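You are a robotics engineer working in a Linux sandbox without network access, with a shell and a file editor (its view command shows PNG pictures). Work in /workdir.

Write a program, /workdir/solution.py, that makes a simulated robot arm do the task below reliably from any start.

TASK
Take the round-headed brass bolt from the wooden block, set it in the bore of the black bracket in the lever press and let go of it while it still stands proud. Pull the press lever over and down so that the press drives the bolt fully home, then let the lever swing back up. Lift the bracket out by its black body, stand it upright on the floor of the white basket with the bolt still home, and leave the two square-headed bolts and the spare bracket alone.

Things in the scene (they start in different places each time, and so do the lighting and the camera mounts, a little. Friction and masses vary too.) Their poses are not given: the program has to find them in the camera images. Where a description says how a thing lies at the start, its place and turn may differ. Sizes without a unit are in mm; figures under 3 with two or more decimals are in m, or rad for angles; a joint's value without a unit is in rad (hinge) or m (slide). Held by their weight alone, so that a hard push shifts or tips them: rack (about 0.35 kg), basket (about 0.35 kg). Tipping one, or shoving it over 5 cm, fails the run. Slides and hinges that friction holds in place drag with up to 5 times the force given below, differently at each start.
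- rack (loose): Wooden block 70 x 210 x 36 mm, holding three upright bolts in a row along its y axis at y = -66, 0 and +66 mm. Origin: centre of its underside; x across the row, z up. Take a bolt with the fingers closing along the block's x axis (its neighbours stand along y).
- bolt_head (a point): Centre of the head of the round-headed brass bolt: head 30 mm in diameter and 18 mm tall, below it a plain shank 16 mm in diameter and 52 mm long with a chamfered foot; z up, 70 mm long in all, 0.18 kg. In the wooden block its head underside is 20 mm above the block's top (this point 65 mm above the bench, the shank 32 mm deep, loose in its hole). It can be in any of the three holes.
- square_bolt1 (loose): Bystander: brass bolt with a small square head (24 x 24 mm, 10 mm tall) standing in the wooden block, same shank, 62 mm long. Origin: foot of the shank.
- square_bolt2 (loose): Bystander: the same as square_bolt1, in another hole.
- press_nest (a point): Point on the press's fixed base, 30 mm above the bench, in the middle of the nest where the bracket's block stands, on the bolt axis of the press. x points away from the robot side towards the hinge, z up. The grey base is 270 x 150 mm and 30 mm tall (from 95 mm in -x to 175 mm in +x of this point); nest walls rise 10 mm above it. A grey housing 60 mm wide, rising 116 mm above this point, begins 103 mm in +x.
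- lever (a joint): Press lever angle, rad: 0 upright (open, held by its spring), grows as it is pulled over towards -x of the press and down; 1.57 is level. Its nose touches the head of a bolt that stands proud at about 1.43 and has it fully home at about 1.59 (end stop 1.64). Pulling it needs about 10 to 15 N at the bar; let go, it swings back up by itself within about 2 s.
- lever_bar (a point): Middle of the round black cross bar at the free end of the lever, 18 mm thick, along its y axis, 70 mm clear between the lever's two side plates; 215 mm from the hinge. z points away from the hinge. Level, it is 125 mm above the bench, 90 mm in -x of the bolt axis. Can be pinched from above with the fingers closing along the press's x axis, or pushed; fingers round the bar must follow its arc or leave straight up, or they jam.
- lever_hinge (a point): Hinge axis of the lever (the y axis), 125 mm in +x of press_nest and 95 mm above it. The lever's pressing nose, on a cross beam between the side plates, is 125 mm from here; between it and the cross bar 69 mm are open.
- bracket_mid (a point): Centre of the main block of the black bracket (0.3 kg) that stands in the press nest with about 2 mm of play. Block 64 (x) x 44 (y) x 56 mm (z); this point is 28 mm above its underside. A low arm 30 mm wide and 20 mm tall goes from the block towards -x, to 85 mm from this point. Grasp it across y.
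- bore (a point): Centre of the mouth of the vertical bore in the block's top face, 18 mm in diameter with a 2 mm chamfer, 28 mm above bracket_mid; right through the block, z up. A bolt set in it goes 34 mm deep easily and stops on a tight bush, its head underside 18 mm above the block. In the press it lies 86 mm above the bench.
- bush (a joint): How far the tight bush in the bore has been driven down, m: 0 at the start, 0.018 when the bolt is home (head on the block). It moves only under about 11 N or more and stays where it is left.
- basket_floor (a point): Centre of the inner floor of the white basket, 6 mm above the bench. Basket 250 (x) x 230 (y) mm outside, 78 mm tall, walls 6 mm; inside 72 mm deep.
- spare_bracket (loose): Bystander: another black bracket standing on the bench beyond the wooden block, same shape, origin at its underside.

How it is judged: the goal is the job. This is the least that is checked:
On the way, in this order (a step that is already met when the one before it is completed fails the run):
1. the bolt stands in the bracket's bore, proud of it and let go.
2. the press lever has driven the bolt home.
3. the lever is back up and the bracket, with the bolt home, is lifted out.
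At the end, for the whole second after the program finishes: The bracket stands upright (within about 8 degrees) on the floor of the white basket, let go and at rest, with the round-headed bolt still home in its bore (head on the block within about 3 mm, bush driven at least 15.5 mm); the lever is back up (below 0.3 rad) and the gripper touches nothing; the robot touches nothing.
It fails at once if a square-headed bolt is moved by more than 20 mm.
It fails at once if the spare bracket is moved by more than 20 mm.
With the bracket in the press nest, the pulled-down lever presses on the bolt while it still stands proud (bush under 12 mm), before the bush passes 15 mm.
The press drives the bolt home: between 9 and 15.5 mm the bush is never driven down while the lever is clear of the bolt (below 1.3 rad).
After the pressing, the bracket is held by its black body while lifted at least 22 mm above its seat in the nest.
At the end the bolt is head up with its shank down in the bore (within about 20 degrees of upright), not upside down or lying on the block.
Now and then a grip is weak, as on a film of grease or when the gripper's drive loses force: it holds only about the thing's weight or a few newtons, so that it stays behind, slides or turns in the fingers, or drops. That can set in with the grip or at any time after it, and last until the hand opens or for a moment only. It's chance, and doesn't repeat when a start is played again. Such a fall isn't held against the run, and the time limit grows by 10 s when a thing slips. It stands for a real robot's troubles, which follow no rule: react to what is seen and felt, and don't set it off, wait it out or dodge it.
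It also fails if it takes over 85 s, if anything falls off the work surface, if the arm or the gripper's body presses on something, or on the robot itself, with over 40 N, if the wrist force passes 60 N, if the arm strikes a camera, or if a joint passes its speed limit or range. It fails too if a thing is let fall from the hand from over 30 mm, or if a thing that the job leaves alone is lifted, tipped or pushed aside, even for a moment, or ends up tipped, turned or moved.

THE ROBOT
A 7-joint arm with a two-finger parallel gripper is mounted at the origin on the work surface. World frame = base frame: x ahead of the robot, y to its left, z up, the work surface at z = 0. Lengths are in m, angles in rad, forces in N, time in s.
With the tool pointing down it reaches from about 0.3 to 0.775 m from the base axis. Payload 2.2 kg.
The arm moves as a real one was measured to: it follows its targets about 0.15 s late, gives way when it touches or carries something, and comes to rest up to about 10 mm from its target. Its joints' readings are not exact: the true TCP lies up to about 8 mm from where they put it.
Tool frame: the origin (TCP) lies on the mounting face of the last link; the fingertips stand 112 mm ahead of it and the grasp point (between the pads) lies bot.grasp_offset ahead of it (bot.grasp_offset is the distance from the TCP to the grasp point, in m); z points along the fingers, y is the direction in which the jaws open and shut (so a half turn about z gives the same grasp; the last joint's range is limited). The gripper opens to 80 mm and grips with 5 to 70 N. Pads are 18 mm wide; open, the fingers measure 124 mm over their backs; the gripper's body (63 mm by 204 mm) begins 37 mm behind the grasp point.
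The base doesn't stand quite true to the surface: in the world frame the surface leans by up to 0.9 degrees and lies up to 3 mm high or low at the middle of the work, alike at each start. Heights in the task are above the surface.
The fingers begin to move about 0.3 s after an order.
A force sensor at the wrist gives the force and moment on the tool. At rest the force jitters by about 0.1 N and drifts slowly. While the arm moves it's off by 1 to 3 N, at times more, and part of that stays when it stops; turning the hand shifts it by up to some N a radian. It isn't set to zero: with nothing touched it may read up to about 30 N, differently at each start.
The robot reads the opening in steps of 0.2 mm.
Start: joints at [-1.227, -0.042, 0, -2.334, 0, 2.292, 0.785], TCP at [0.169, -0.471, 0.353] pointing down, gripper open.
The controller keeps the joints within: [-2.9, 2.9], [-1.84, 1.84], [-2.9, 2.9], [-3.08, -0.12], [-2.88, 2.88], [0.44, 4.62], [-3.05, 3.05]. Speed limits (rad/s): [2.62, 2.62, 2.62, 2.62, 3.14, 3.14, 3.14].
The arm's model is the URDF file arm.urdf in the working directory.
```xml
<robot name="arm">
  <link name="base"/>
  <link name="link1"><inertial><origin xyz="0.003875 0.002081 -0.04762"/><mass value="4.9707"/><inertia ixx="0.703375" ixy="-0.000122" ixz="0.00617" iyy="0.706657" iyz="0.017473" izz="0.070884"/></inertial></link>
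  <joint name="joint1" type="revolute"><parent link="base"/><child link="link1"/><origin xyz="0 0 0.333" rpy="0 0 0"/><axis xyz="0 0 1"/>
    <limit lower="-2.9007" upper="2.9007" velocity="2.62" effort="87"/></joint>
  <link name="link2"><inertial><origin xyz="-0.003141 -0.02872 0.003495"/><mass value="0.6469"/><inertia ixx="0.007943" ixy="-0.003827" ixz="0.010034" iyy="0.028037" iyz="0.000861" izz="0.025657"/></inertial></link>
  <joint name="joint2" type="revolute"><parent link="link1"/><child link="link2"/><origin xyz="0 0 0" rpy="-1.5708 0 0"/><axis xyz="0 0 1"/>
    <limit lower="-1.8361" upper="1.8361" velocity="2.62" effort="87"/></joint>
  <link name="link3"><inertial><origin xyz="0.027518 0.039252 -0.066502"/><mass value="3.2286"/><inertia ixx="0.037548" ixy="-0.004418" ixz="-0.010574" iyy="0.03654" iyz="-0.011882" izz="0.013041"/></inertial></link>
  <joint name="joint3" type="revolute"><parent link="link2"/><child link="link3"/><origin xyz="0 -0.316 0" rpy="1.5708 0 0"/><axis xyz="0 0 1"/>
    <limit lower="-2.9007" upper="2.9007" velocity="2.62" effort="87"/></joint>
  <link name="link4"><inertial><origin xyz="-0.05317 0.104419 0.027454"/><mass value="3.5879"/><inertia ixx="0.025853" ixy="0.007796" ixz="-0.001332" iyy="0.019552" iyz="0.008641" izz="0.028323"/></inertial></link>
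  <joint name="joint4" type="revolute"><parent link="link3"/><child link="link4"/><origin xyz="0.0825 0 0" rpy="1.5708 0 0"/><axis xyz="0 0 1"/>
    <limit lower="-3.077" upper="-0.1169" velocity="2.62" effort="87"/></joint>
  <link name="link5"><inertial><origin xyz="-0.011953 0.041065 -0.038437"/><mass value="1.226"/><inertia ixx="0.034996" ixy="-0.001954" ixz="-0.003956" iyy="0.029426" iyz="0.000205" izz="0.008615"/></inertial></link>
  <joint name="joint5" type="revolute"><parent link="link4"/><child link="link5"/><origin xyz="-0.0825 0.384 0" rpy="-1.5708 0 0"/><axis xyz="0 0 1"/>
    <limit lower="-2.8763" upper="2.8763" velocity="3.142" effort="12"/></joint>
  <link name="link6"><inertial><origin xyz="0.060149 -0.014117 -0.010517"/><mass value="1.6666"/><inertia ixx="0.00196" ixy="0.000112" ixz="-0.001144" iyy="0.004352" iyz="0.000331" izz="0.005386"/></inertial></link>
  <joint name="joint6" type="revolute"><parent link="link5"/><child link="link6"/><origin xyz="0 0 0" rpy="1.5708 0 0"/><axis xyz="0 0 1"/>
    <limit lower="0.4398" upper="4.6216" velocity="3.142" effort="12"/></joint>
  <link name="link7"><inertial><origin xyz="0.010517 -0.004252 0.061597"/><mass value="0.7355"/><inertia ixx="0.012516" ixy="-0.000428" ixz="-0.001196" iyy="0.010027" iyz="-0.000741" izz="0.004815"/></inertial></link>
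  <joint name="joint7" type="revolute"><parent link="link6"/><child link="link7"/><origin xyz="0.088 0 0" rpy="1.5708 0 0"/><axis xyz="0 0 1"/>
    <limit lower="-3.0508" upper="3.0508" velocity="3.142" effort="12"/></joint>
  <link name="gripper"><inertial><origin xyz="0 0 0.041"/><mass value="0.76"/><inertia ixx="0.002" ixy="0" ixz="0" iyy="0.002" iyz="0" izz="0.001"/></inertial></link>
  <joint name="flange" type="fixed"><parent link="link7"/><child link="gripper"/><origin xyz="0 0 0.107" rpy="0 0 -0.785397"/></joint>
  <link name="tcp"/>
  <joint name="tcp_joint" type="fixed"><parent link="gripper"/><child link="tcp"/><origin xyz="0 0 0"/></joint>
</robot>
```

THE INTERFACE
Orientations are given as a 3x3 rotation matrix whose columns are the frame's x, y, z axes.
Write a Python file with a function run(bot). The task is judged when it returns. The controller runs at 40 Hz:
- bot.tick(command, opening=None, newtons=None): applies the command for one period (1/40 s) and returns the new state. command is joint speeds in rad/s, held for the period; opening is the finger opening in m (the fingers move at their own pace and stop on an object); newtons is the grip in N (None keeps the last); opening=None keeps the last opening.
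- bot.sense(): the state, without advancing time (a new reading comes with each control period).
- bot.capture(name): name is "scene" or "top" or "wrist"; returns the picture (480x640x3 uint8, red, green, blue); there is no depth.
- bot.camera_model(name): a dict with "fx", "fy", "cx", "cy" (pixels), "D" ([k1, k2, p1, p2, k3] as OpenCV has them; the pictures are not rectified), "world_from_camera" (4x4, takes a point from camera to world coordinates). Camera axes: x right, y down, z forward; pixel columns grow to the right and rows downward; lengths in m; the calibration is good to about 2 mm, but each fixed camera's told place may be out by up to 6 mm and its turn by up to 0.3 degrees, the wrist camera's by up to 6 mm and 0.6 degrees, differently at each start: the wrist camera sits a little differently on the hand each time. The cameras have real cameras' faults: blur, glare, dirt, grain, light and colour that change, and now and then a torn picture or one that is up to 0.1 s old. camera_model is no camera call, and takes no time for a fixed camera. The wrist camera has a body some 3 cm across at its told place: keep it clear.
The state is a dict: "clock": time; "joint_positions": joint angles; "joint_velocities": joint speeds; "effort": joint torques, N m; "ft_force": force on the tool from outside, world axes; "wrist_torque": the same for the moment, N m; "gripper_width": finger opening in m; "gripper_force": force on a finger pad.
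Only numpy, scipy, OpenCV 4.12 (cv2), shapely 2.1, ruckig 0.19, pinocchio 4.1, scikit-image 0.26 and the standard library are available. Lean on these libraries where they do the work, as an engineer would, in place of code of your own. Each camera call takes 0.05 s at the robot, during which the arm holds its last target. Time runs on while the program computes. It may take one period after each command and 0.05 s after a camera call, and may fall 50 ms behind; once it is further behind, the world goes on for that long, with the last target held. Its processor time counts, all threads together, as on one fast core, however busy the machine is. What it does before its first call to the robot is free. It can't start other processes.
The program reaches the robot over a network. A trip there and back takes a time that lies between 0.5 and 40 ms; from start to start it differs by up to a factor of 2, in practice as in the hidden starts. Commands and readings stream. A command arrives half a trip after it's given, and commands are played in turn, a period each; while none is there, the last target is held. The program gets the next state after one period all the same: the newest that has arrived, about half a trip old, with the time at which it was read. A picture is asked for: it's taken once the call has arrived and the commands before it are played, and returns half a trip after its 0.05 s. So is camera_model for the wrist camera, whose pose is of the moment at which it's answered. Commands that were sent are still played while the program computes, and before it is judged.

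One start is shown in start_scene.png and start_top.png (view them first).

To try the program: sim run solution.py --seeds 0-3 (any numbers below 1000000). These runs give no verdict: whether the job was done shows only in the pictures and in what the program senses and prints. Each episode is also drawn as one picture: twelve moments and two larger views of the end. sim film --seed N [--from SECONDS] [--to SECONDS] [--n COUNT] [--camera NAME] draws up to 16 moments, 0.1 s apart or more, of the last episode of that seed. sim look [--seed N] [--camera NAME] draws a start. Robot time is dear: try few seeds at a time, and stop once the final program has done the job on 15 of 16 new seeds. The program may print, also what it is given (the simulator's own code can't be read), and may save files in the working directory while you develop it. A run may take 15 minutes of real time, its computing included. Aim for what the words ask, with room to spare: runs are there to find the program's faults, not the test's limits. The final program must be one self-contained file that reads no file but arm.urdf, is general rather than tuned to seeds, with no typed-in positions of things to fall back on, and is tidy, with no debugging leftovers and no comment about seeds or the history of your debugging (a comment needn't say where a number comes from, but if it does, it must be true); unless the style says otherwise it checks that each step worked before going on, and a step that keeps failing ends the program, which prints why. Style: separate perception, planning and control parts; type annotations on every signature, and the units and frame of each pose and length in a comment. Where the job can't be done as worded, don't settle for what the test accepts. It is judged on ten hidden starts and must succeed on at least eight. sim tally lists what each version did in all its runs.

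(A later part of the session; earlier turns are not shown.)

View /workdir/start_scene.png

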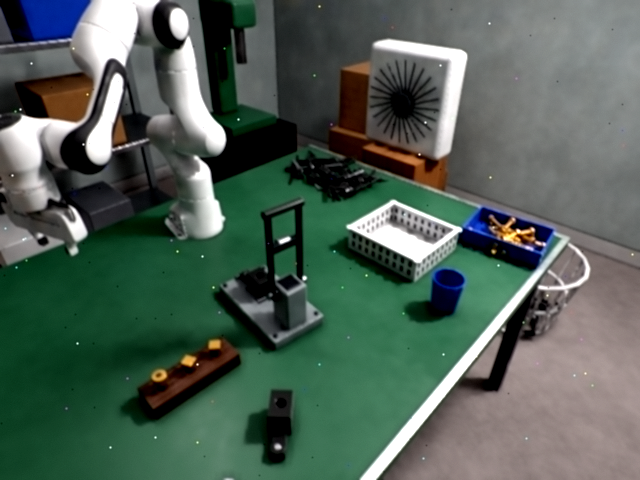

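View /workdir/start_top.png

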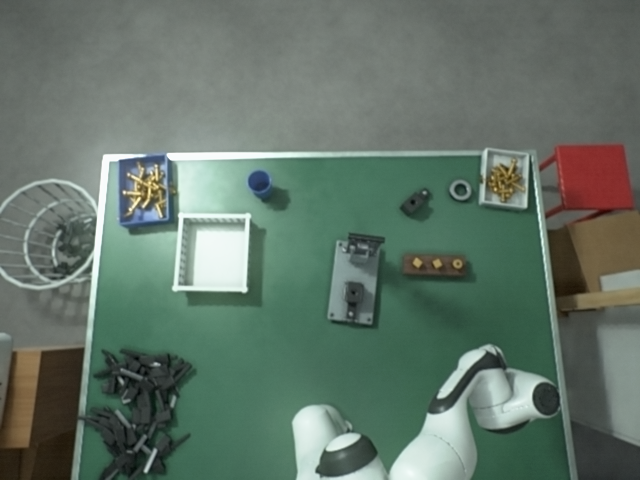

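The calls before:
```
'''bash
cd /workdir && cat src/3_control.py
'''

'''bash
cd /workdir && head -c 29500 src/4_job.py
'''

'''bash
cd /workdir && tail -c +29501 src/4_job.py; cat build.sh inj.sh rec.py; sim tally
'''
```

```text
# ======================================================================================
# Control
# ======================================================================================

PERIOD = 1 / 40  # s
SPEED_LIMITS = np.array([2.62, 2.62, 2.62, 2.62, 3.14, 3.14, 3.14])  # rad/s

# The arm follows its target like a damped spring in joint space plus one at the TCP, against dry
# friction. The figures are rounded from a fit to its torque readings.
JOINT_STIFFNESS = np.diag([40.0, 30, 50, 25, 35, 25, 10])  # N m/rad
JOINT_DAMPING = np.diag([4.0, 6, 5, 5, 3, 2, 1])  # N m s/rad
TCP_STIFFNESS = np.diag([750.0, 750, 750, 15, 15, 15])  # N/m, N m/rad
TCP_DAMPING = np.diag([37.0, 37, 37, 2, 2, 2])  # N s/m, N m s/rad
JOINT_FRICTION = np.array([1.0, 1.0, 0.8, 0.65, 0.4, 0.35, 0.35])  # N m
READING_DELAY = 3  # periods from a command to the first reading that shows it
ANY_WAY = np.eye(3)  # give way in all directions
GIVE_STIFFNESS = 1000.0  # N/m, along a direction in which the hand is told to give way


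def timed(distance: Array, speed: Array, acceleration: Array) -> Iterable[Array]:
    """Jerk-limited rest-to-rest move from zero to `distance`, one position a period."""
    order = ruckig.InputParameter(len(distance))
    order.target_position = list(distance)
    order.max_velocity = list(speed)
    order.max_acceleration = list(acceleration)
    order.max_jerk = list(6 * acceleration)
    order.synchronization = ruckig.Synchronization.Phase
    course = ruckig.Trajectory(len(distance))
    ruckig.Ruckig(len(distance)).calculate(order, course)
    for moment in np.arange(PERIOD, course.duration + PERIOD, PERIOD):
        yield np.array(course.at_time(min(moment, course.duration))[0])


class Arm:
    """Makes the soft, sticky arm follow a reference closely, and works the gripper."""

    def __init__(self, bot: Any) -> None:
        self.bot = bot
        self.kinematics = Kinematics(bot.grasp_offset)
        self.state = bot.sense()
        self.target = self.joints.copy()  # rad, the sum of the commands given
        self.references = deque([self.joints.copy()] * (READING_DELAY + 1), READING_DELAY + 1)
        self.reference_speed = np.zeros(7)  # rad/s
        self.friction_share = np.zeros(7)  # -1..1, of the friction that is being made up for
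        self.trim = np.zeros(7)  # N m, the integral term
        self.give = np.zeros(3)  # m, world: how far the hand has given way
        self.load = 0.0  # N, weight of what is carried
        self.opening, self.grip = 0.08, 20.0  # m, N
        self.forces = deque([np.array(self.state["ft_force"])], 4)  # N, world

    @property
    def joints(self) -> Array:
        """Measured joint angles, rad."""
        return np.asarray(self.state["joint_positions"])

    @property
    def pose(self) -> Array:
        """Measured world pose of the hand."""
        return self.kinematics.pose(self.joints)

    @property
    def reference(self) -> Array:
        """Joint angles at which the arm is meant to be, rad."""
        return self.references[-1]

    @property
    def reference_pose(self) -> Array:
        """World pose at which the hand is meant to be."""
        return self.kinematics.pose(self.reference)

    @property
    def force(self) -> Array:
        """Smoothed wrist force, N, world axes, with the sensor's offset still in it."""
        return np.mean(self.forces, axis=0)

    @property
    def width(self) -> float:
        """Measured finger opening, m."""
        return float(self.state["gripper_width"])

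    def grip_weak(self) -> bool:
        """Whether the pads press with much less than the grip that was ordered."""
        return self.state["gripper_force"] < 0.7 * self.grip

    def step(self, reference: Array, soft: Array | None = None) -> None:
        """Follow the joint angles `reference` for one period.

        Along `soft` (a world unit vector, or several at right angles as rows) the hand acts as a
        plain spring; in all other directions its error is integrated away.
        """
        model = self.kinematics
        speed = (reference - self.reference) / PERIOD
        acceleration = (speed - self.reference_speed) / PERIOD
        self.reference_speed = speed
        self.references.append(reference)
        at_tcp = model.jacobian(self.joints, model.tcp)
        at_hand = model.jacobian(self.joints, model.hand)
        stiffness = JOINT_STIFFNESS + at_tcp.T @ TCP_STIFFNESS @ at_tcp
        damping = JOINT_DAMPING + at_tcp.T @ TCP_DAMPING @ at_tcp
        to_joints = np.linalg.pinv(at_hand, 1e-2)[:, :3]

        error = self.references[0] - self.joints
        axes = np.zeros((1, 3)) if soft is None else np.atleast_2d(soft)
        give = axes.T @ axes @ at_hand[:3] @ error
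        error = error - to_joints @ give
        self.give += 0.4 * (give - self.give)
        calm = 1 / (1 + (np.abs(speed).max() / 0.5) ** 2)  # errors mean little at speed
        self.friction_share = np.clip(
            self.friction_share + PERIOD * (speed / 0.0005 + 4.0 * np.clip(error / 0.004, -1, 1)), -1, 1)
        self.trim = np.clip(self.trim + PERIOD * 1.3 * calm * stiffness @ error,
                            -5 * JOINT_FRICTION, 5 * JOINT_FRICTION)

        torque = (pin.crba(model.model, model.data, reference) @ acceleration + damping @ speed
                  + JOINT_FRICTION * self.friction_share + self.trim
                  + at_hand[:3].T @ (GIVE_STIFFNESS * self.give + self.load * UP))
        target = reference - to_joints @ self.give + np.linalg.solve(stiffness, torque)
        target = np.clip(target, model.lower - 0.04, model.upper + 0.04)
        command = np.clip((target - self.target) / PERIOD, -0.85 * SPEED_LIMITS, 0.85 * SPEED_LIMITS)
        self.target = self.target + command * PERIOD
        self.state = self.bot.tick(command, self.opening, self.grip)
        self.forces.append(np.array(self.state["ft_force"]))

    def hold(self, seconds: float, soft: Array | None = None) -> None:
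        """Stay at the reference."""
        for _ in range(round(seconds / PERIOD)):
            self.step(self.reference, soft)

    def settle(self, within: float = 0.001, seconds: float = 1.2) -> None:
        """Wait, `seconds` at most, until the hand rests `within` (m) of the reference."""
        recent: deque[Array] = deque(maxlen=5)
        for _ in range(round(seconds / PERIOD)):
            self.step(self.reference)
            recent.append(self.pose[:3, 3])
            if (len(recent) == recent.maxlen and np.ptp(recent, axis=0).max() < 0.0004
                    and np.linalg.norm(recent[-1] - self.reference_pose[:3, 3]) < within):
                return

    def relax(self) -> None:
        """Take the present position as the reference, so that the hand stops pressing on anything."""
        self.move_to(shifted(self.reference_pose, -self.give), 0.15, ANY_WAY)

    def set_fingers(self, opening: float, grip: float = 20.0) -> None:
        """Move the fingers to `opening` (m), or onto a thing with `grip` (N), and wait until they stop."""
        self.opening, self.grip = opening, grip
        self.hold(0.4, ANY_WAY)
        recent = deque([self.width], 4)
        for _ in range(round(1.2 / PERIOD)):
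            self.hold(PERIOD, ANY_WAY)
            recent.append(self.width)
            if len(recent) == recent.maxlen and np.ptp(recent) < 0.0005:
                return

    def swing_to(self, joints: Array, pace: float = 1.0) -> None:
        """Move in joint space to the angles `joints`, rad."""
        start = self.reference
        if np.abs(joints - start).max() < 0.01:
            return
        limits = pace * np.array([1.0, 1.0, 1.0, 1.0, 1.5, 1.5, 2.2])  # rad/s
        for change in timed(joints - start, limits, 2.2 * limits):
            self.step(start + change)

    def feel_to(self, goal: Array, speed: float, force: float) -> bool:
        """Move straight towards the world pose `goal`, giving way along the path. True if stopped by `force` (N)."""
        way, free = (goal - self.reference_pose)[:3, 3], self.force
        way /= np.linalg.norm(way)
        return self.move_to(goal, speed, way, lambda: (free - self.force) @ way > force)

    def follow(self, path: Path, length: float, speed: float,
               soft: Callable[[float], Array] | None = None,
               stop: Callable[[], bool] | None = None) -> bool:
        """Follow world poses path(0..1), `length` m long, at `speed` m/s. True if `stop` ended it."""
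        length = max(length, 1e-4)
        for done in timed(np.array([length]), np.array([speed]), np.array([min(1.0, 6 * speed)])):
            share = float(done[0]) / length
            self.step(self.kinematics.solve(path(share), self.reference), soft(share) if soft else None)
            if stop and stop():
                self.reference_speed = np.zeros(7)
                return True
        return False

    def move_to(self, goal: Array, speed: float = 0.3, soft: Array | None = None,
                stop: Callable[[], bool] | None = None) -> bool:
        """Move straight to the world pose `goal` at `speed` m/s. True if `stop` ended it."""
        start = self.reference_pose
        turn = np.linalg.norm(pin.log3(start[:3, :3].T @ goal[:3, :3]))
        length = max(np.linalg.norm(goal[:3, 3] - start[:3, 3]), 0.25 * turn)
        return self.follow(lambda share: blend(start, goal, share), length, speed,
                           None if soft is None else lambda share: soft, stop)
```

```text
# ======================================================================================
# The job
# ======================================================================================

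TRIES = 5  # for each step
OPEN = 0.08  # m
BOLT_IN_HAND = pose_at(roll=np.pi)  # hand frame, as grasped
BRACKET_IN_HAND = np.linalg.inv(hand_at((0.0, 0.0, BRACKET_GRIP), np.pi))  # hand frame, as grasped
NEST_VIEW = (0.0, 0.0, 0.125)  # m, press frame: where the hand looks into the nest from
BORE_OFFSETS = ((0.0, 0.0), (0.0, 0.0), (0.003, 0.0), (-0.003, 0.002), (0.0, -0.003))  # m, bracket frame, by try
PRESS_FORCE = 48.0  # N, the most that the lever is pushed with
CARRY_HEIGHT = 0.105  # m, of the bracket's underside above the basket's floor

Finder = Callable[[View, list[Array]], Fit]  # a wrist view and the hand's solids to a fit


class Setback(Exception):
    """A step didn't work this time and can be tried again."""


def repeat(name: str, step: Callable[[], Any]) -> Any:
    """Try a step until it works, and give up if it keeps failing."""
    reason = ""
    for _ in range(TRIES):
        try:
            result = step()
        except Setback as setback:
            reason = str(setback)
            print(f"Setback: {reason}")
        else:
            print(f"Done: {name}")
            return result
    raise Failure(f"could not {name}: {reason}")


class Cell:
    """The arm, its cameras and what is known of the bench. Poses are in the world."""

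    def __init__(self, bot: Any) -> None:
        self.arm = Arm(bot)
        self.eyes = Eyes(bot, self.arm.pose)
        self.layout: Layout = repeat("find the rack, the press and the basket", self.survey)
        self.bracket = self.layout.press
        self.press_doubt = 0.025  # m

    def survey(self) -> Layout:
        """Find the fixed things roughly."""
        layout = find_layout(self.eyes.fixed("top"))
        if layout is None:
            raise Setback("the top camera doesn't show them")
        return layout

    def look(self, find: Finder) -> Fit:
        """Come to rest, take a wrist picture and give it to `find`."""
        self.arm.settle(0.004)
        hand = self.arm.pose
        return find(self.eyes.wrist(hand), hand_solids(hand, self.arm.width))

    def see(self, name: str, find: Finder, least: float = SEEN) -> Array:
        """The pose that `find` gets with `least` support; a poor picture is taken again."""
        for _ in range(3):
            fit = self.look(find)
            if fit.support > least:
                return fit.pose
        raise Setback(f"the wrist camera doesn't show {name}")

    def see_press(self, bolt: Array) -> None:
        """Update the poses of the press and of the bracket in it; a bolt at `bolt` is in the way."""
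        def find(view: View, solids: list[Array]) -> Fit:
            solids = solids + bolt_solids(bolt)
            press = find_press(view, self.layout.press, self.press_doubt, solids)
            if press.support <= SEEN:
                return press
            self.layout.press, self.press_doubt = press.pose, 0.008
            return find_nested_bracket(view, press.pose, solids)

        self.bracket = self.see("the bracket in the press", find)

    def see_bolt_height(self) -> float:
        """Look into the nest from NEST_VIEW; how far (m) the underside of the bolt's head is above the block."""
        halfway = pose_at(*(HEAD_HOME + BUSH_TRAVEL / 2 * UP))
        self.see_press(self.bracket @ halfway)
        head = self.see("the bolt in the bore", lambda view, solids: find_head(
            view, self.bracket @ halfway, (0.002, 0.002, 0.016), solids), 0.42)
        return float(apply(np.linalg.inv(self.bracket), head[:3, 3])[2] - HEAD_HOME[2])

    def clearance(self) -> Clearance:
        """The known obstacles."""
        return Clearance(self.arm.kinematics, self.layout)

    def travel(self, goal: Array, pace: float = 1.0) -> None:
        """Take the hand over whatever is in the way to the pose `goal`."""
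        for joints in self.clearance().route(self.arm.reference, goal):
            self.arm.swing_to(joints, pace)

    def search(self, name: str, near: Array, find: Callable[[View, list[Patch], list[Array]], Fit], least: float) -> Array:
        """The pose of a thing that fell at the point `near`, sought by its brass from high above."""
        press, side = self.layout.press, apply(np.linalg.inv(self.layout.press), near)[1]
        below = np.r_[near[:2], self.layout.bench + 0.03]
        bystanders = apply(self.layout.rack, RACK_HEADS)
        self.arm.opening, self.arm.load = OPEN, 0.0
        for x, y in ((-0.04, 0.0), (-0.13, 0.08), (-0.13, -0.08)):
            self.travel(hand_at(apply(press, (x, side + y, 0.24)), np.arctan2(near[1], near[0]) + np.pi))
            fit = self.look(lambda view, solids: find(view, nearest_patches(view, below, 0.4, bystanders), solids))
            if fit.support > least:
                return fit.pose
        raise Failure(f"{name} fell, and can't be found in a pose in which it can be taken")


class BoltStep:
    """Takes the bolt from the rack, or from where it fell, and leaves it standing proud in the bore."""

    def __init__(self, cell: Cell) -> None:
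        self.cell, self.arm, self.layout = cell, cell.arm, cell.layout
        self.holding = False
        self.left_at: Array | None = None  # m, world: where the bolt last left the fingers outside the rack
        self.misses = 0  # of the bore

    def __call__(self) -> None:
        """One try."""
        if self.holding:
            self.check_held()
        elif self.left_at is None:
            yaw = rack_yaw(self.layout)
            self.pick(self.find_in_rack(yaw), yaw)
        elif self.stands_in_bore():
            return
        else:
            self.pick_dropped()
        self.insert(self.align())
        if not self.stands_in_bore():
            raise Setback("the bolt doesn't stand in the bore")

    def lost(self) -> bool:
        """Whether the fingers have shut further than the bolt's head lets them."""
        return self.arm.width < 2 * HEAD_RADIUS - 0.005

    def check_held(self) -> None:
        """Raise a setback if the bolt is no longer in the hand."""
        if self.lost():
            self.holding, self.arm.load, self.left_at = False, 0.0, self.arm.pose[:3, 3]
            raise Setback("the bolt slipped out of the fingers")

    def release(self) -> None:
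        """Let go of the bolt, which rests on something."""
        self.holding, self.arm.load = False, 0.0
        self.arm.set_fingers(0.05)

    def find_in_rack(self, yaw: float) -> Array:
        """Look down on the rack, the hand facing `yaw` (rad); the round-headed bolt's pose."""
        cell, layout = self.cell, self.layout
        self.arm.opening = OPEN
        cell.travel(hand_at(layout.rack[:3, 3] + 0.17 * UP, yaw))
        self.arm.settle(0.004)
        if not any(cell.eyes.calibrate(self.arm.width) for _ in range(3)):
            raise Setback("the wrist camera doesn't show the fingers")
        layout.rack = cell.see("the rack", lambda view, solids: find_rack(view, layout.rack, solids))
        return cell.see("the round head in the rack", lambda view, solids: best_of(
            find_head(view, layout.rack @ pose_at(*place), (0.003, 0.003, 0.004), solids) for place in RACK_HEADS), 0.4)

    def pick(self, bolt: Array, yaw: float) -> None:
        """Grip the upright bolt by its head from above, the hand facing `yaw` (rad), and lift it."""
        arm, bench = self.arm, self.layout.rack
        up = bench[:3, 2]
        arm.opening = 0.055
        arm.move_to(hand_for(BOLT_IN_HAND, bench, yaw, np.zeros(3), bolt[:3, 3] + 0.032 * up))
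        bolt = self.cell.see("the round head", lambda view, solids: find_head(view, bolt, (0.007, 0.007, 0.004), solids))
        grasp = hand_for(BOLT_IN_HAND, bench, yaw, np.zeros(3), bolt[:3, 3])
        arm.move_to(grasp, 0.08)
        arm.settle(0.0015, 0.6)
        arm.set_fingers(0.0, 50.0)
        self.holding, arm.load = True, BOLT_WEIGHT
        if arm.move_to(shifted(grasp, 0.036 * up), 0.1, ANY_WAY, arm.grip_weak):
            if not self.lost():
                arm.feel_to(shifted(grasp, -0.001 * up), 0.06, 5.0)
            self.release()
            arm.move_to(shifted(grasp, 0.05 * up))
            raise Setback("the grip on the bolt was weak")
        arm.move_to(shifted(grasp, 0.115 * up), 0.3, stop=self.lost)
        self.check_held()

    def foot_at(self, held: Array, height: float) -> Array:
        """Hand pose with the foot of the bolt (`held`, hand frame) `height` (m) above the bore's mouth."""
        press = self.layout.press
        aim = BORE + (*BORE_OFFSETS[self.misses], height)
        return hand_for(held, press, yaw_of(press) + np.pi, FOOT, apply(self.cell.bracket, aim))

    def see_held(self, held: Array) -> Array:
        """The bolt's pose in the hand frame; `held`, the last one known, if glare hides it."""
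        self.check_held()
        fit = self.cell.look(lambda view, solids: find_held_bolt(view, self.arm.pose @ BOLT_IN_HAND, solids))
        self.check_held()
        return np.linalg.inv(self.arm.pose) @ fit.pose if fit.support > 0.3 else held

    def align(self) -> Array:
        """Bring the bolt's foot just above the bore, both being seen together; its pose in the hand frame."""
        arm, held = self.arm, BOLT_IN_HAND
        arm.follow(*carry_path(arm.reference_pose, self.foot_at(held, 0.035), self.layout.press), 0.35, stop=self.lost)
        for _ in range(4):
            held = self.see_held(held)
            self.cell.see_press(arm.pose @ held)
            goal = self.foot_at(held, 0.012)
            correction = np.linalg.norm((goal - arm.reference_pose)[:3, 3])
            arm.move_to(goal, 0.12)
            if correction < 0.003:
                break
        arm.settle(0.001, 0.6)
        self.check_held()
        return held

    def insert(self, held: Array) -> None:
        """Feel the aligned bolt (`held`, hand frame) down to the bush, too lightly to move that, and let go."""
        arm = self.arm
        start, end, free = arm.reference_pose, self.foot_at(held, -BORE_DEPTH), arm.force
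        arm.follow(lambda share: blend(start, end, share), 0.012 + BORE_DEPTH, 0.035,
                   lambda share: UP if share < 0.25 else ANY_WAY, lambda: (arm.force - free)[2] > 6.0 or self.lost())
        arm.hold(0.1, ANY_WAY)
        self.check_held()
        if (arm.pose - end)[2, 3] > 0.016:
            arm.move_to(self.foot_at(held, 0.02), 0.08, ANY_WAY)
            self.misses += 1
            raise Setback("the bolt didn't go into the bore")
        self.release()
        self.left_at = arm.pose[:3, 3]

    def stands_in_bore(self) -> bool:
        """Whether the bolt, if it left the fingers over the bore, stands proud in it."""
        view_pose = over_press(self.layout.press, NEST_VIEW)
        if np.linalg.norm((self.left_at - view_pose[:3, 3])[:2]) > 0.02:
            return False
        self.arm.opening = OPEN
        self.arm.move_to(view_pose, 0.2)
        try:
            return abs(self.cell.see_bolt_height() - BUSH_TRAVEL) < 0.009
        except Setback:
            return False

    def pick_dropped(self) -> None:
        """Find the bolt where it fell, stand it on the bench if it lies, and take it from above."""
        cell, layout = self.cell, self.layout
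        if np.linalg.norm(apply(layout.rack, RACK_HEADS)[:, :2] - self.left_at[:2], axis=1).min() < 0.015:
            try:
                yaw = rack_yaw(layout)
                bolt = self.find_in_rack(yaw)
            except Setback:
                pass
            else:
                self.left_at = None
                self.pick(bolt, yaw)
                return
        bolt = cell.search("the bolt", self.left_at, lambda view, patches, solids: find_loose_bolt(patches, layout), 0.0)
        self.left_at = bolt[:3, 3]
        for _ in range(2):
            if rise_of(bolt) < 1.3:
                bolt = self.set_down(self.take_lying(bolt))
        bolt = pose_at(*bolt[:3, 3])
        bearing, clearance = np.arctan2(bolt[1, 3], bolt[0, 3]), cell.clearance()
        yaw = min(bearing + np.array([np.pi, -2.4, -1.6, 1.6]), key=lambda yaw: clearance.cost([hand_at(bolt[:3, 3], yaw)]))
        cell.travel(hand_at(bolt[:3, 3] + 0.06 * UP, yaw))
        self.pick(cell.see("the standing bolt", lambda view, solids: find_head(view, bolt, (0.015, 0.015, 0.008), solids)), yaw)

    def take_lying(self, bolt: Array) -> Array:
        """Grip the lying or leaning bolt by its head and lift it; its pose in the hand frame."""
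        arm, cell = self.arm, self.cell
        if rise_of(bolt) < -0.9:
            raise Failure("the dropped bolt stands on its head")
        option = choose_loose_grasp(bolt, cell.clearance())
        arm.opening = 0.046
        cell.travel(backed_off(loose_bolt_grasp(bolt, *option), 0.06))
        bolt = cell.see("the dropped bolt", lambda view, solids: refine_loose_bolt(view, bolt), 0.6)
        grasp = loose_bolt_grasp(bolt, *option)
        arm.move_to(backed_off(grasp, 0.03), 0.15)
        arm.settle(0.002, 0.5)
        blocked = arm.feel_to(grasp, 0.04, 6.0)
        arm.relax()
        if blocked and np.linalg.norm((arm.pose - grasp)[:3, 3]) > 0.008:
            arm.move_to(backed_off(grasp, 0.06))
            raise Setback("the fingers met something on the way to the dropped bolt")
        arm.set_fingers(0.0, 50.0)
        held = np.linalg.inv(arm.pose) @ bolt
        held = pose_at(held[0, 3], 0.0, held[2, 3], pitch=np.arctan2(held[0, 2], held[2, 2]))
        arm.load = BOLT_WEIGHT
        arm.move_to(shifted(arm.reference_pose, 0.015 * UP), 0.08, ANY_WAY)
        arm.move_to(shifted(arm.reference_pose, 0.07 * UP))
        self.check_held()
        fit = cell.look(lambda view, solids: find_bolt(view, arm.pose @ held, (0.005, 0.001, 0.005, 0.01, 0.15, 0.0), solids[:1]))
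        return np.linalg.inv(arm.pose) @ fit.pose if fit.support > 0.3 else held

    def set_down(self, held: Array) -> Array:
        """Put the bolt (`held`, hand frame) on a free part of the bench; its pose there."""
        arm, cell = self.arm, self.cell
        goal = choose_set_down(held, arm.pose, cell.clearance(), self.layout.bench)
        cell.travel(shifted(goal, 0.1 * UP), 0.7)
        self.check_held()
        arm.move_to(shifted(goal, 0.015 * UP), 0.2)
        arm.settle(0.002, 0.6)
        arm.feel_to(shifted(goal, -0.02 * UP), 0.02, 3.0)
        arm.relax()
        bolt = arm.pose @ held
        self.release()
        self.left_at = bolt[:3, 3]
        arm.move_to(backed_off(arm.reference_pose, 0.05), 0.15)
        return bolt


class LeverStep:
    """Pulls the lever over and down with shut fingers, lets it up again and sees that the bolt is home."""

    def __init__(self, cell: Cell) -> None:
        self.cell, self.arm, self.layout = cell, cell.arm, cell.layout

    def __call__(self) -> None:
        """One try, from NEST_VIEW and back to it."""
        arm, press = self.arm, self.layout.press
        corner = apply(press, (0.0, 0.0, 0.37))
        arm.opening, arm.grip = 0.0, 30.0
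        arm.follow(*corner_path(arm.reference_pose, corner, lever_pose(press, LEVER_VIEW, LEVER_VIEW_LIFT)), 0.45)
        trouble = self.stroke(repeat("find the lever upright", self.see_bar))
        repeat("let the lever back up", self.see_bar)
        arm.opening = OPEN
        arm.follow(*corner_path(arm.reference_pose, corner, over_press(press, NEST_VIEW)), 0.45)
        height = self.cell.see_bolt_height()
        if height > (0.0 if trouble else 0.002):
            raise Setback(trouble or f"the bolt still stands {1000 * height:.0f} mm proud")

    def see_bar(self) -> Array:
        """How far (m, world) the upright lever's bar is from where the press's pose puts it."""
        press = self.layout.press
        bar = self.cell.see("the lever upright", lambda view, solids: find_upright_bar(view, press, solids))
        return bar[:3, 3] - apply(press, HINGE + LEVER_LENGTH * UP)

    def stroke(self, bar_offset: Array) -> str:
        """From above the upright bar, take the lever down and come back above its arc. What went wrong, or ""."""
        arm, press, free = self.arm, self.layout.press, self.arm.force

        def on_arc(angle: float, lift: float = 0.0) -> Array:
            return shifted(lever_pose(press, angle, lift), bar_offset * max(0.0, 1 - angle / LEVER_PRESS))

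        def pulled(share: float) -> float:
            return LEVER_HOOK + share * (LEVER_PRESS - LEVER_HOOK)

        def strained() -> bool:
            return bool(np.linalg.norm(arm.force - free) > 22.0)

        trouble = "the lever jammed"
        behind = on_arc(LEVER_HOOK, LEVER_VIEW_LIFT)[:3, 3]
        if not (arm.follow(*corner_path(arm.reference_pose, behind, on_arc(LEVER_HOOK)), 0.25, stop=strained)
                or arm.follow(lambda share: on_arc(pulled(share)), LEVER_LENGTH * (LEVER_PRESS - LEVER_HOOK), 0.15,
                              lambda share: lever_direction(press, pulled(share)), strained)):
            arm.hold(0.3, lever_direction(press, LEVER_PRESS))
            trouble = "" if self.push_home(free) else "the lever didn't come to a stop on the bolt's seat"
            arm.move_to(on_arc(LEVER_PRESS), 0.15, UP)

        tips = apply(np.linalg.inv(press) @ arm.reference_pose, (0.0, 0.0, FINGERTIP)) - HINGE
        angle = float(np.arctan2(-tips[0], tips[2]))
        if angle < 0.5:
            arm.move_to(on_arc(angle, LEVER_VIEW_LIFT), 0.1, ANY_WAY)
            arm.move_to(on_arc(LEVER_VIEW, LEVER_VIEW_LIFT))
        else:
            arm.follow(lambda share: on_arc(angle + share * (LEVER_VIEW - angle), share * LEVER_VIEW_LIFT),
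                       LEVER_LENGTH * (angle - LEVER_VIEW) + LEVER_VIEW_LIFT, 0.25, lambda share: ANY_WAY)
        return trouble

    def push_home(self, free: Array) -> bool:
        """Push the bar down; True if it stops where the bolt is home. `free` is the untouched force reading, N."""
        arm, press = self.arm, self.layout.press
        bar = HINGE + LEVER_LENGTH * np.array([-np.sin(LEVER_HOME), 0.0, np.cos(LEVER_HOME)])
        home = over_press(press, bar + (BAR_RADIUS + FINGERTIP) * UP)
        recent: deque[tuple[float, float]] = deque(maxlen=13)

        def stopped() -> bool:
            height, force = (arm.pose - home)[2, 3], float(np.linalg.norm(arm.force - free))
            recent.append((height, force))
            stalled = recent[0][0] - height < 0.001 and force - recent[0][1] > 8.0
            return force > PRESS_FORCE or (stalled and height < 0.012)

        return arm.move_to(shifted(home, -0.06 * press[:3, 2]), 0.04, UP, stopped) and recent[-1][0] < 0.012


class BracketStep:
    """Lifts the bracket out by its block, or takes it from where it fell, and stands it in the basket."""

    def __init__(self, cell: Cell) -> None:
        self.cell, self.arm, self.layout = cell, cell.arm, cell.layout
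        self.left_at: Array | None = None  # m, world: where the bracket last left the fingers

    def __call__(self) -> None:
        """One try."""
        bracket = self.cell.bracket if self.left_at is None else self.find_again()
        if not self.stands_in_basket(bracket):
            self.pick(bracket)
            if not self.stands_in_basket(self.place()):
                raise Setback("the bracket doesn't stand upright on the basket's floor")

    def lost(self) -> bool:
        """Whether the fingers have shut further than the block lets them."""
        return self.arm.width < 2 * BLOCK_HALF_Y - 0.004

    def check_held(self) -> None:
        """Raise a setback if the bracket is no longer in the hand."""
        if self.lost():
            self.release()
            raise Setback("the bracket slipped out of the fingers")

    def release(self) -> None:
        """Open the fingers and draw the hand up clear of the bracket."""
        arm = self.arm
        self.left_at, arm.load = arm.pose[:3, 3], 0.0
        arm.relax()
        arm.set_fingers(0.07)
        arm.move_to(shifted(arm.reference_pose, 0.085 * UP), 0.2)

    def stands_in_basket(self, bracket: Array) -> bool:
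        """Whether a bracket with this pose is upright on the basket's floor."""
        local = np.linalg.inv(self.layout.basket) @ bracket
        return bool(np.abs(local[:2, 3]).max() < 0.1 and abs(local[2, 3]) < 0.014 and local[2, 2] > np.cos(0.09))

    def find_again(self) -> Array:
        """The pose of the bracket after it has left the fingers; the hand ends up above it."""
        cell = self.cell

        def find(view: View, patches: list[Patch], solids: list[Array]) -> Fit:
            return find_loose_bracket(view, patches, self.layout.bench, solids)

        below = np.r_[self.left_at[:2], self.layout.bench + HEAD_HOME[2]]
        fit = cell.look(lambda view, solids: find(view, nearest_patches(view, below, 0.12, []), solids))
        bracket = fit.pose if fit.support > 0.45 else cell.search("the bracket", self.left_at, find, 0.4)
        if self.stands_in_basket(bracket):
            return bracket
        cell.travel(backed_off(self.grasp_for(bracket), 0.085))
        return cell.see("the bracket", lambda view, solids: find_bracket(view, bracket, (0.01, 0.01, 0.01, 0.1, 0.1, 0.1), solids))

    def grasp_for(self, bracket: Array) -> Array:
        """The hand's pose across the block of a bracket with this pose."""
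        grasp = bracket @ np.linalg.inv(BRACKET_IN_HAND)
        if self.arm.kinematics.posture(grasp) is None or tower_clearance(grasp, self.layout.press) < 0.005:
            raise Failure("the bracket stands where the fingers can't get at it")
        return grasp

    def see_held(self) -> Array:
        """The bracket's pose in the hand frame."""
        self.check_held()
        fit = self.cell.look(lambda view, solids: find_held_bracket(view, self.arm.pose @ BRACKET_IN_HAND, solids))
        self.check_held()
        return np.linalg.inv(self.arm.pose) @ fit.pose if fit.support > 0.3 else BRACKET_IN_HAND

    def pick(self, bracket: Array) -> None:
        """Grip the bracket's block, raise it a little and see that it has come along."""
        arm, grasp = self.arm, self.grasp_for(bracket)
        arm.opening = 0.066
        arm.move_to(backed_off(grasp, 0.045), 0.2)
        if arm.feel_to(grasp, 0.1, 12.0):
            self.release()
            raise Setback("the fingers met something on the way to the bracket")
        arm.settle(0.0015, 0.6)
        arm.set_fingers(2 * HEAD_RADIUS + 0.005, 70.0)  # should the block slip out, they won't shut on the bolt
        arm.load = BOLT_WEIGHT + BRACKET_WEIGHT
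        weak = arm.move_to(shifted(grasp, 0.014 * UP), 0.08, ANY_WAY, arm.grip_weak)
        if weak or np.linalg.norm((self.see_held() - BRACKET_IN_HAND)[:3, 3]) > 0.007:
            self.check_held()
            arm.feel_to(shifted(grasp, -0.001 * UP), 0.04, 7.0)
            self.release()
            raise Setback("the grip on the bracket was weak")

    def place(self) -> Array:
        """Carry the held bracket to the middle of the basket, feel it down and let go; its pose there."""
        arm, basket = self.arm, self.layout.basket

        def standing_at(held: Array, height: float) -> Array:
            return hand_for(held, basket, yaw_of(basket) + np.pi, np.array([BRACKET_MIDDLE_X, 0.0, 0.0]),
                            basket[:3, 3] + height * UP)

        above = standing_at(BRACKET_IN_HAND, CARRY_HEIGHT)
        raised = hand_at((*arm.reference_pose[:2, 3], above[2, 3] + 0.005), yaw_of(arm.reference_pose))
        if not (arm.move_to(raised, 0.3, stop=self.lost)
                or arm.follow(*carry_path(raised, above, self.layout.press), 0.35, stop=self.lost)):
            arm.move_to(standing_at(BRACKET_IN_HAND, 0.05), 0.25, stop=self.lost)
        held = self.see_held()
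        arm.move_to(standing_at(held, 0.02), 0.15)
        arm.hold(0.15)
        arm.feel_to(standing_at(held, -0.02), 0.03, 5.5)
        placed = arm.pose @ held
        self.release()
        return self.cell.see("the bracket in the basket", lambda view, solids: find_bracket(
            view, placed, (0.01, 0.01, 0.01, 0.06, 0.06, 0.1), solids), 0.4)


def run(bot: Any) -> None:
    """Do the job on the robot `bot`; if a step keeps failing, stop and say why."""
    cv2.setNumThreads(1)
    try:
        cell = Cell(bot)
        repeat("set the bolt in the bore", BoltStep(cell))
        repeat("press the bolt home", LeverStep(cell))
        repeat("stand the bracket in the basket", BracketStep(cell))
    except Failure as failure:
        print(f"Stopped: {failure}")
```

```text
cat src/[0-4]*.py > solution.py; cat solution.py rec.py > dev_run.py
sh build.sh; sed "s/^INJECT=None/INJECT=$1/" dev_run.py > inj.py; sim run inj.py --seeds $2 | grep -v "drawn\|printed\|find the rack\|lever upright$\|back up" | cut -c1-170

# ---- development recorder ----
_run = run
INJECT=None
class _Rec:
    def __init__(s,b):
        s.b=b; s.grasp_offset=b.grasp_offset; s.ticks=[]; s.pics=[]; s.models=[]; s.notes=[]; s.last=None; s.t0=None; s.u=.5
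    def sense(s): s.last=s.b.sense(); return s.last
    def tick(s,c,opening=None,newtons=None):
        if INJECT and newtons==INJECT[0] and opening<.04 and s.last['gripper_force']>20 and s.t0 is None: s.t0=s.last['clock']+INJECT[1]+(INJECT[2]-INJECT[1])*s.u; print('INJECT at',s.t0+.3)
        if s.t0 is not None and s.t0<s.last['clock']<s.t0+.22: opening=.05 if INJECT[0]==50 else .06
        s.last=s.b.tick(c,opening,newtons); s.ticks.append((np.array(c),opening,newtons,s.last)); return s.last
    def capture(s,n):
        im=s.b.capture(n); s.pics.append((n,im,s.b.sense(),len(s.ticks))); return im
    def camera_model(s,n):
        m=s.b.camera_model(n); s.u=(abs(m['world_from_camera'][0,3])*1e5)%1 if n=='top' else s.u; s.models.append((n,m,s.b.sense(),len(s.ticks))); return m
NOTES=[]
def run(bot):
    import pickle, traceback
    r=_Rec(bot)
    try: _run(r)
    except Exception: traceback.print_exc(); print(traceback.format_exc())
    finally:
        m=[x for x in r.models if x[0]=='top'][0][1]['world_from_camera']
        name='d/log_%06d.pkl'%(int(abs(m[0,3]*7+m[1,3]*3+m[2,3])*1e6)%1000000)
        pickle.dump(dict(ticks=r.ticks,pics=r.pics,models=r.models,notes=NOTES),open(name,'wb')); print('LOG',name)
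np.set_printoptions(precision=1,suppress=True,linewidth=170)
VERB=False
import sys as _s, builtins as _b
_B=[]
def print(*a): _b.print('%5.1f'%(_B[0].last['clock'] if _B and _B[0].last else 0),*a)
_i=_Rec.__init__
def _init(s,b): _i(s,b); _B.append(s)
_Rec.__init__=_init
_look=Cell.look
def look(self,find):
    fit=_look(self,find); f=_s._getframe(1); name=f.f_locals.get('name') or (type(f.f_locals.get('self')).__name__+'.'+f.f_code.co_name)
    name={'BoltStep.see_held':'the bolt in the fingers','BracketStep.see_held':'the bracket in the fingers','BoltStep.take_lying':'loose bolt in the fingers','the dropped bolt':'loose bolt close','the bolt':'loose bolt far','BracketStep.find_again':'the bracket again'}.get(name,name)
    NOTES.append((self.arm.state['clock'],name,fit.pose,fit.support,len(self.arm.bot.pics)-1,self.eyes.mount))
    T=np.linalg.inv(self.arm.pose)@fit.pose if 'fingers' in name else fit.pose
    if VERB or fit.support<.42 or 'loose' in name or 'basket' in name: print(f"   {name} {T[:3,3]*1000} {np.degrees(pin.rpy.matrixToRpy(T[:3,:3]))} {fit.support:.2f}")
    return fit
Cell.look=look
_h=Cell.see_bolt_height
def h(self): r=_h(self); print('   height %.1f'%(r*1000)); return r
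Cell.see_bolt_height=h
version 1, probe.py: 1 runs, on seeds 0; peak wrist force 0 N, highest fall 0 mm, largest shift of a thing to be left alone 0 mm
version 2, ex.py: 2 runs, on seeds 0-1; peak wrist force 2 N, highest fall 0 mm, largest shift of a thing to be left alone 0 mm
version 3, dev_run.py: 1 runs, on seeds 2; peak wrist force 40 N, highest fall 3 mm, largest shift of a thing to be left alone 2 mm
version 4, dev_run.py: 1 runs, on seeds 3; peak wrist force 36 N, highest fall 3 mm, largest shift of a thing to be left alone 2 mm
version 5, dev_run.py: 6 runs, on seeds 3-8; peak wrist force 36 N, highest fall 2 mm, largest shift of a thing to be left alone 3 mm
version 6, dev_run.py: 12 runs, on seeds 9-20; peak wrist force 38 N, highest fall 2 mm, largest shift of a thing to be left alone 3 mm
version 7, inj.py: 6 runs, on seeds 21-26; peak wrist force 5 N, highest fall 197 mm, largest shift of a thing to be left alone 4 mm
version 8, inj.py: 4 runs, on seeds 21-24; peak wrist force 35 N, highest fall 80 mm, largest shift of a thing to be left alone 4 mm
version 9, inj.py: 1 runs, on seeds 22; peak wrist force 16 N, highest fall 80 mm, largest shift of a thing to be left alone 3 mm
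version 10, inj.py: 5 runs, on seeds 27-31; peak wrist force 38 N, highest fall 91 mm, largest shift of a thing to be left alone 4 mm
The program as it stands hasn't run.
```

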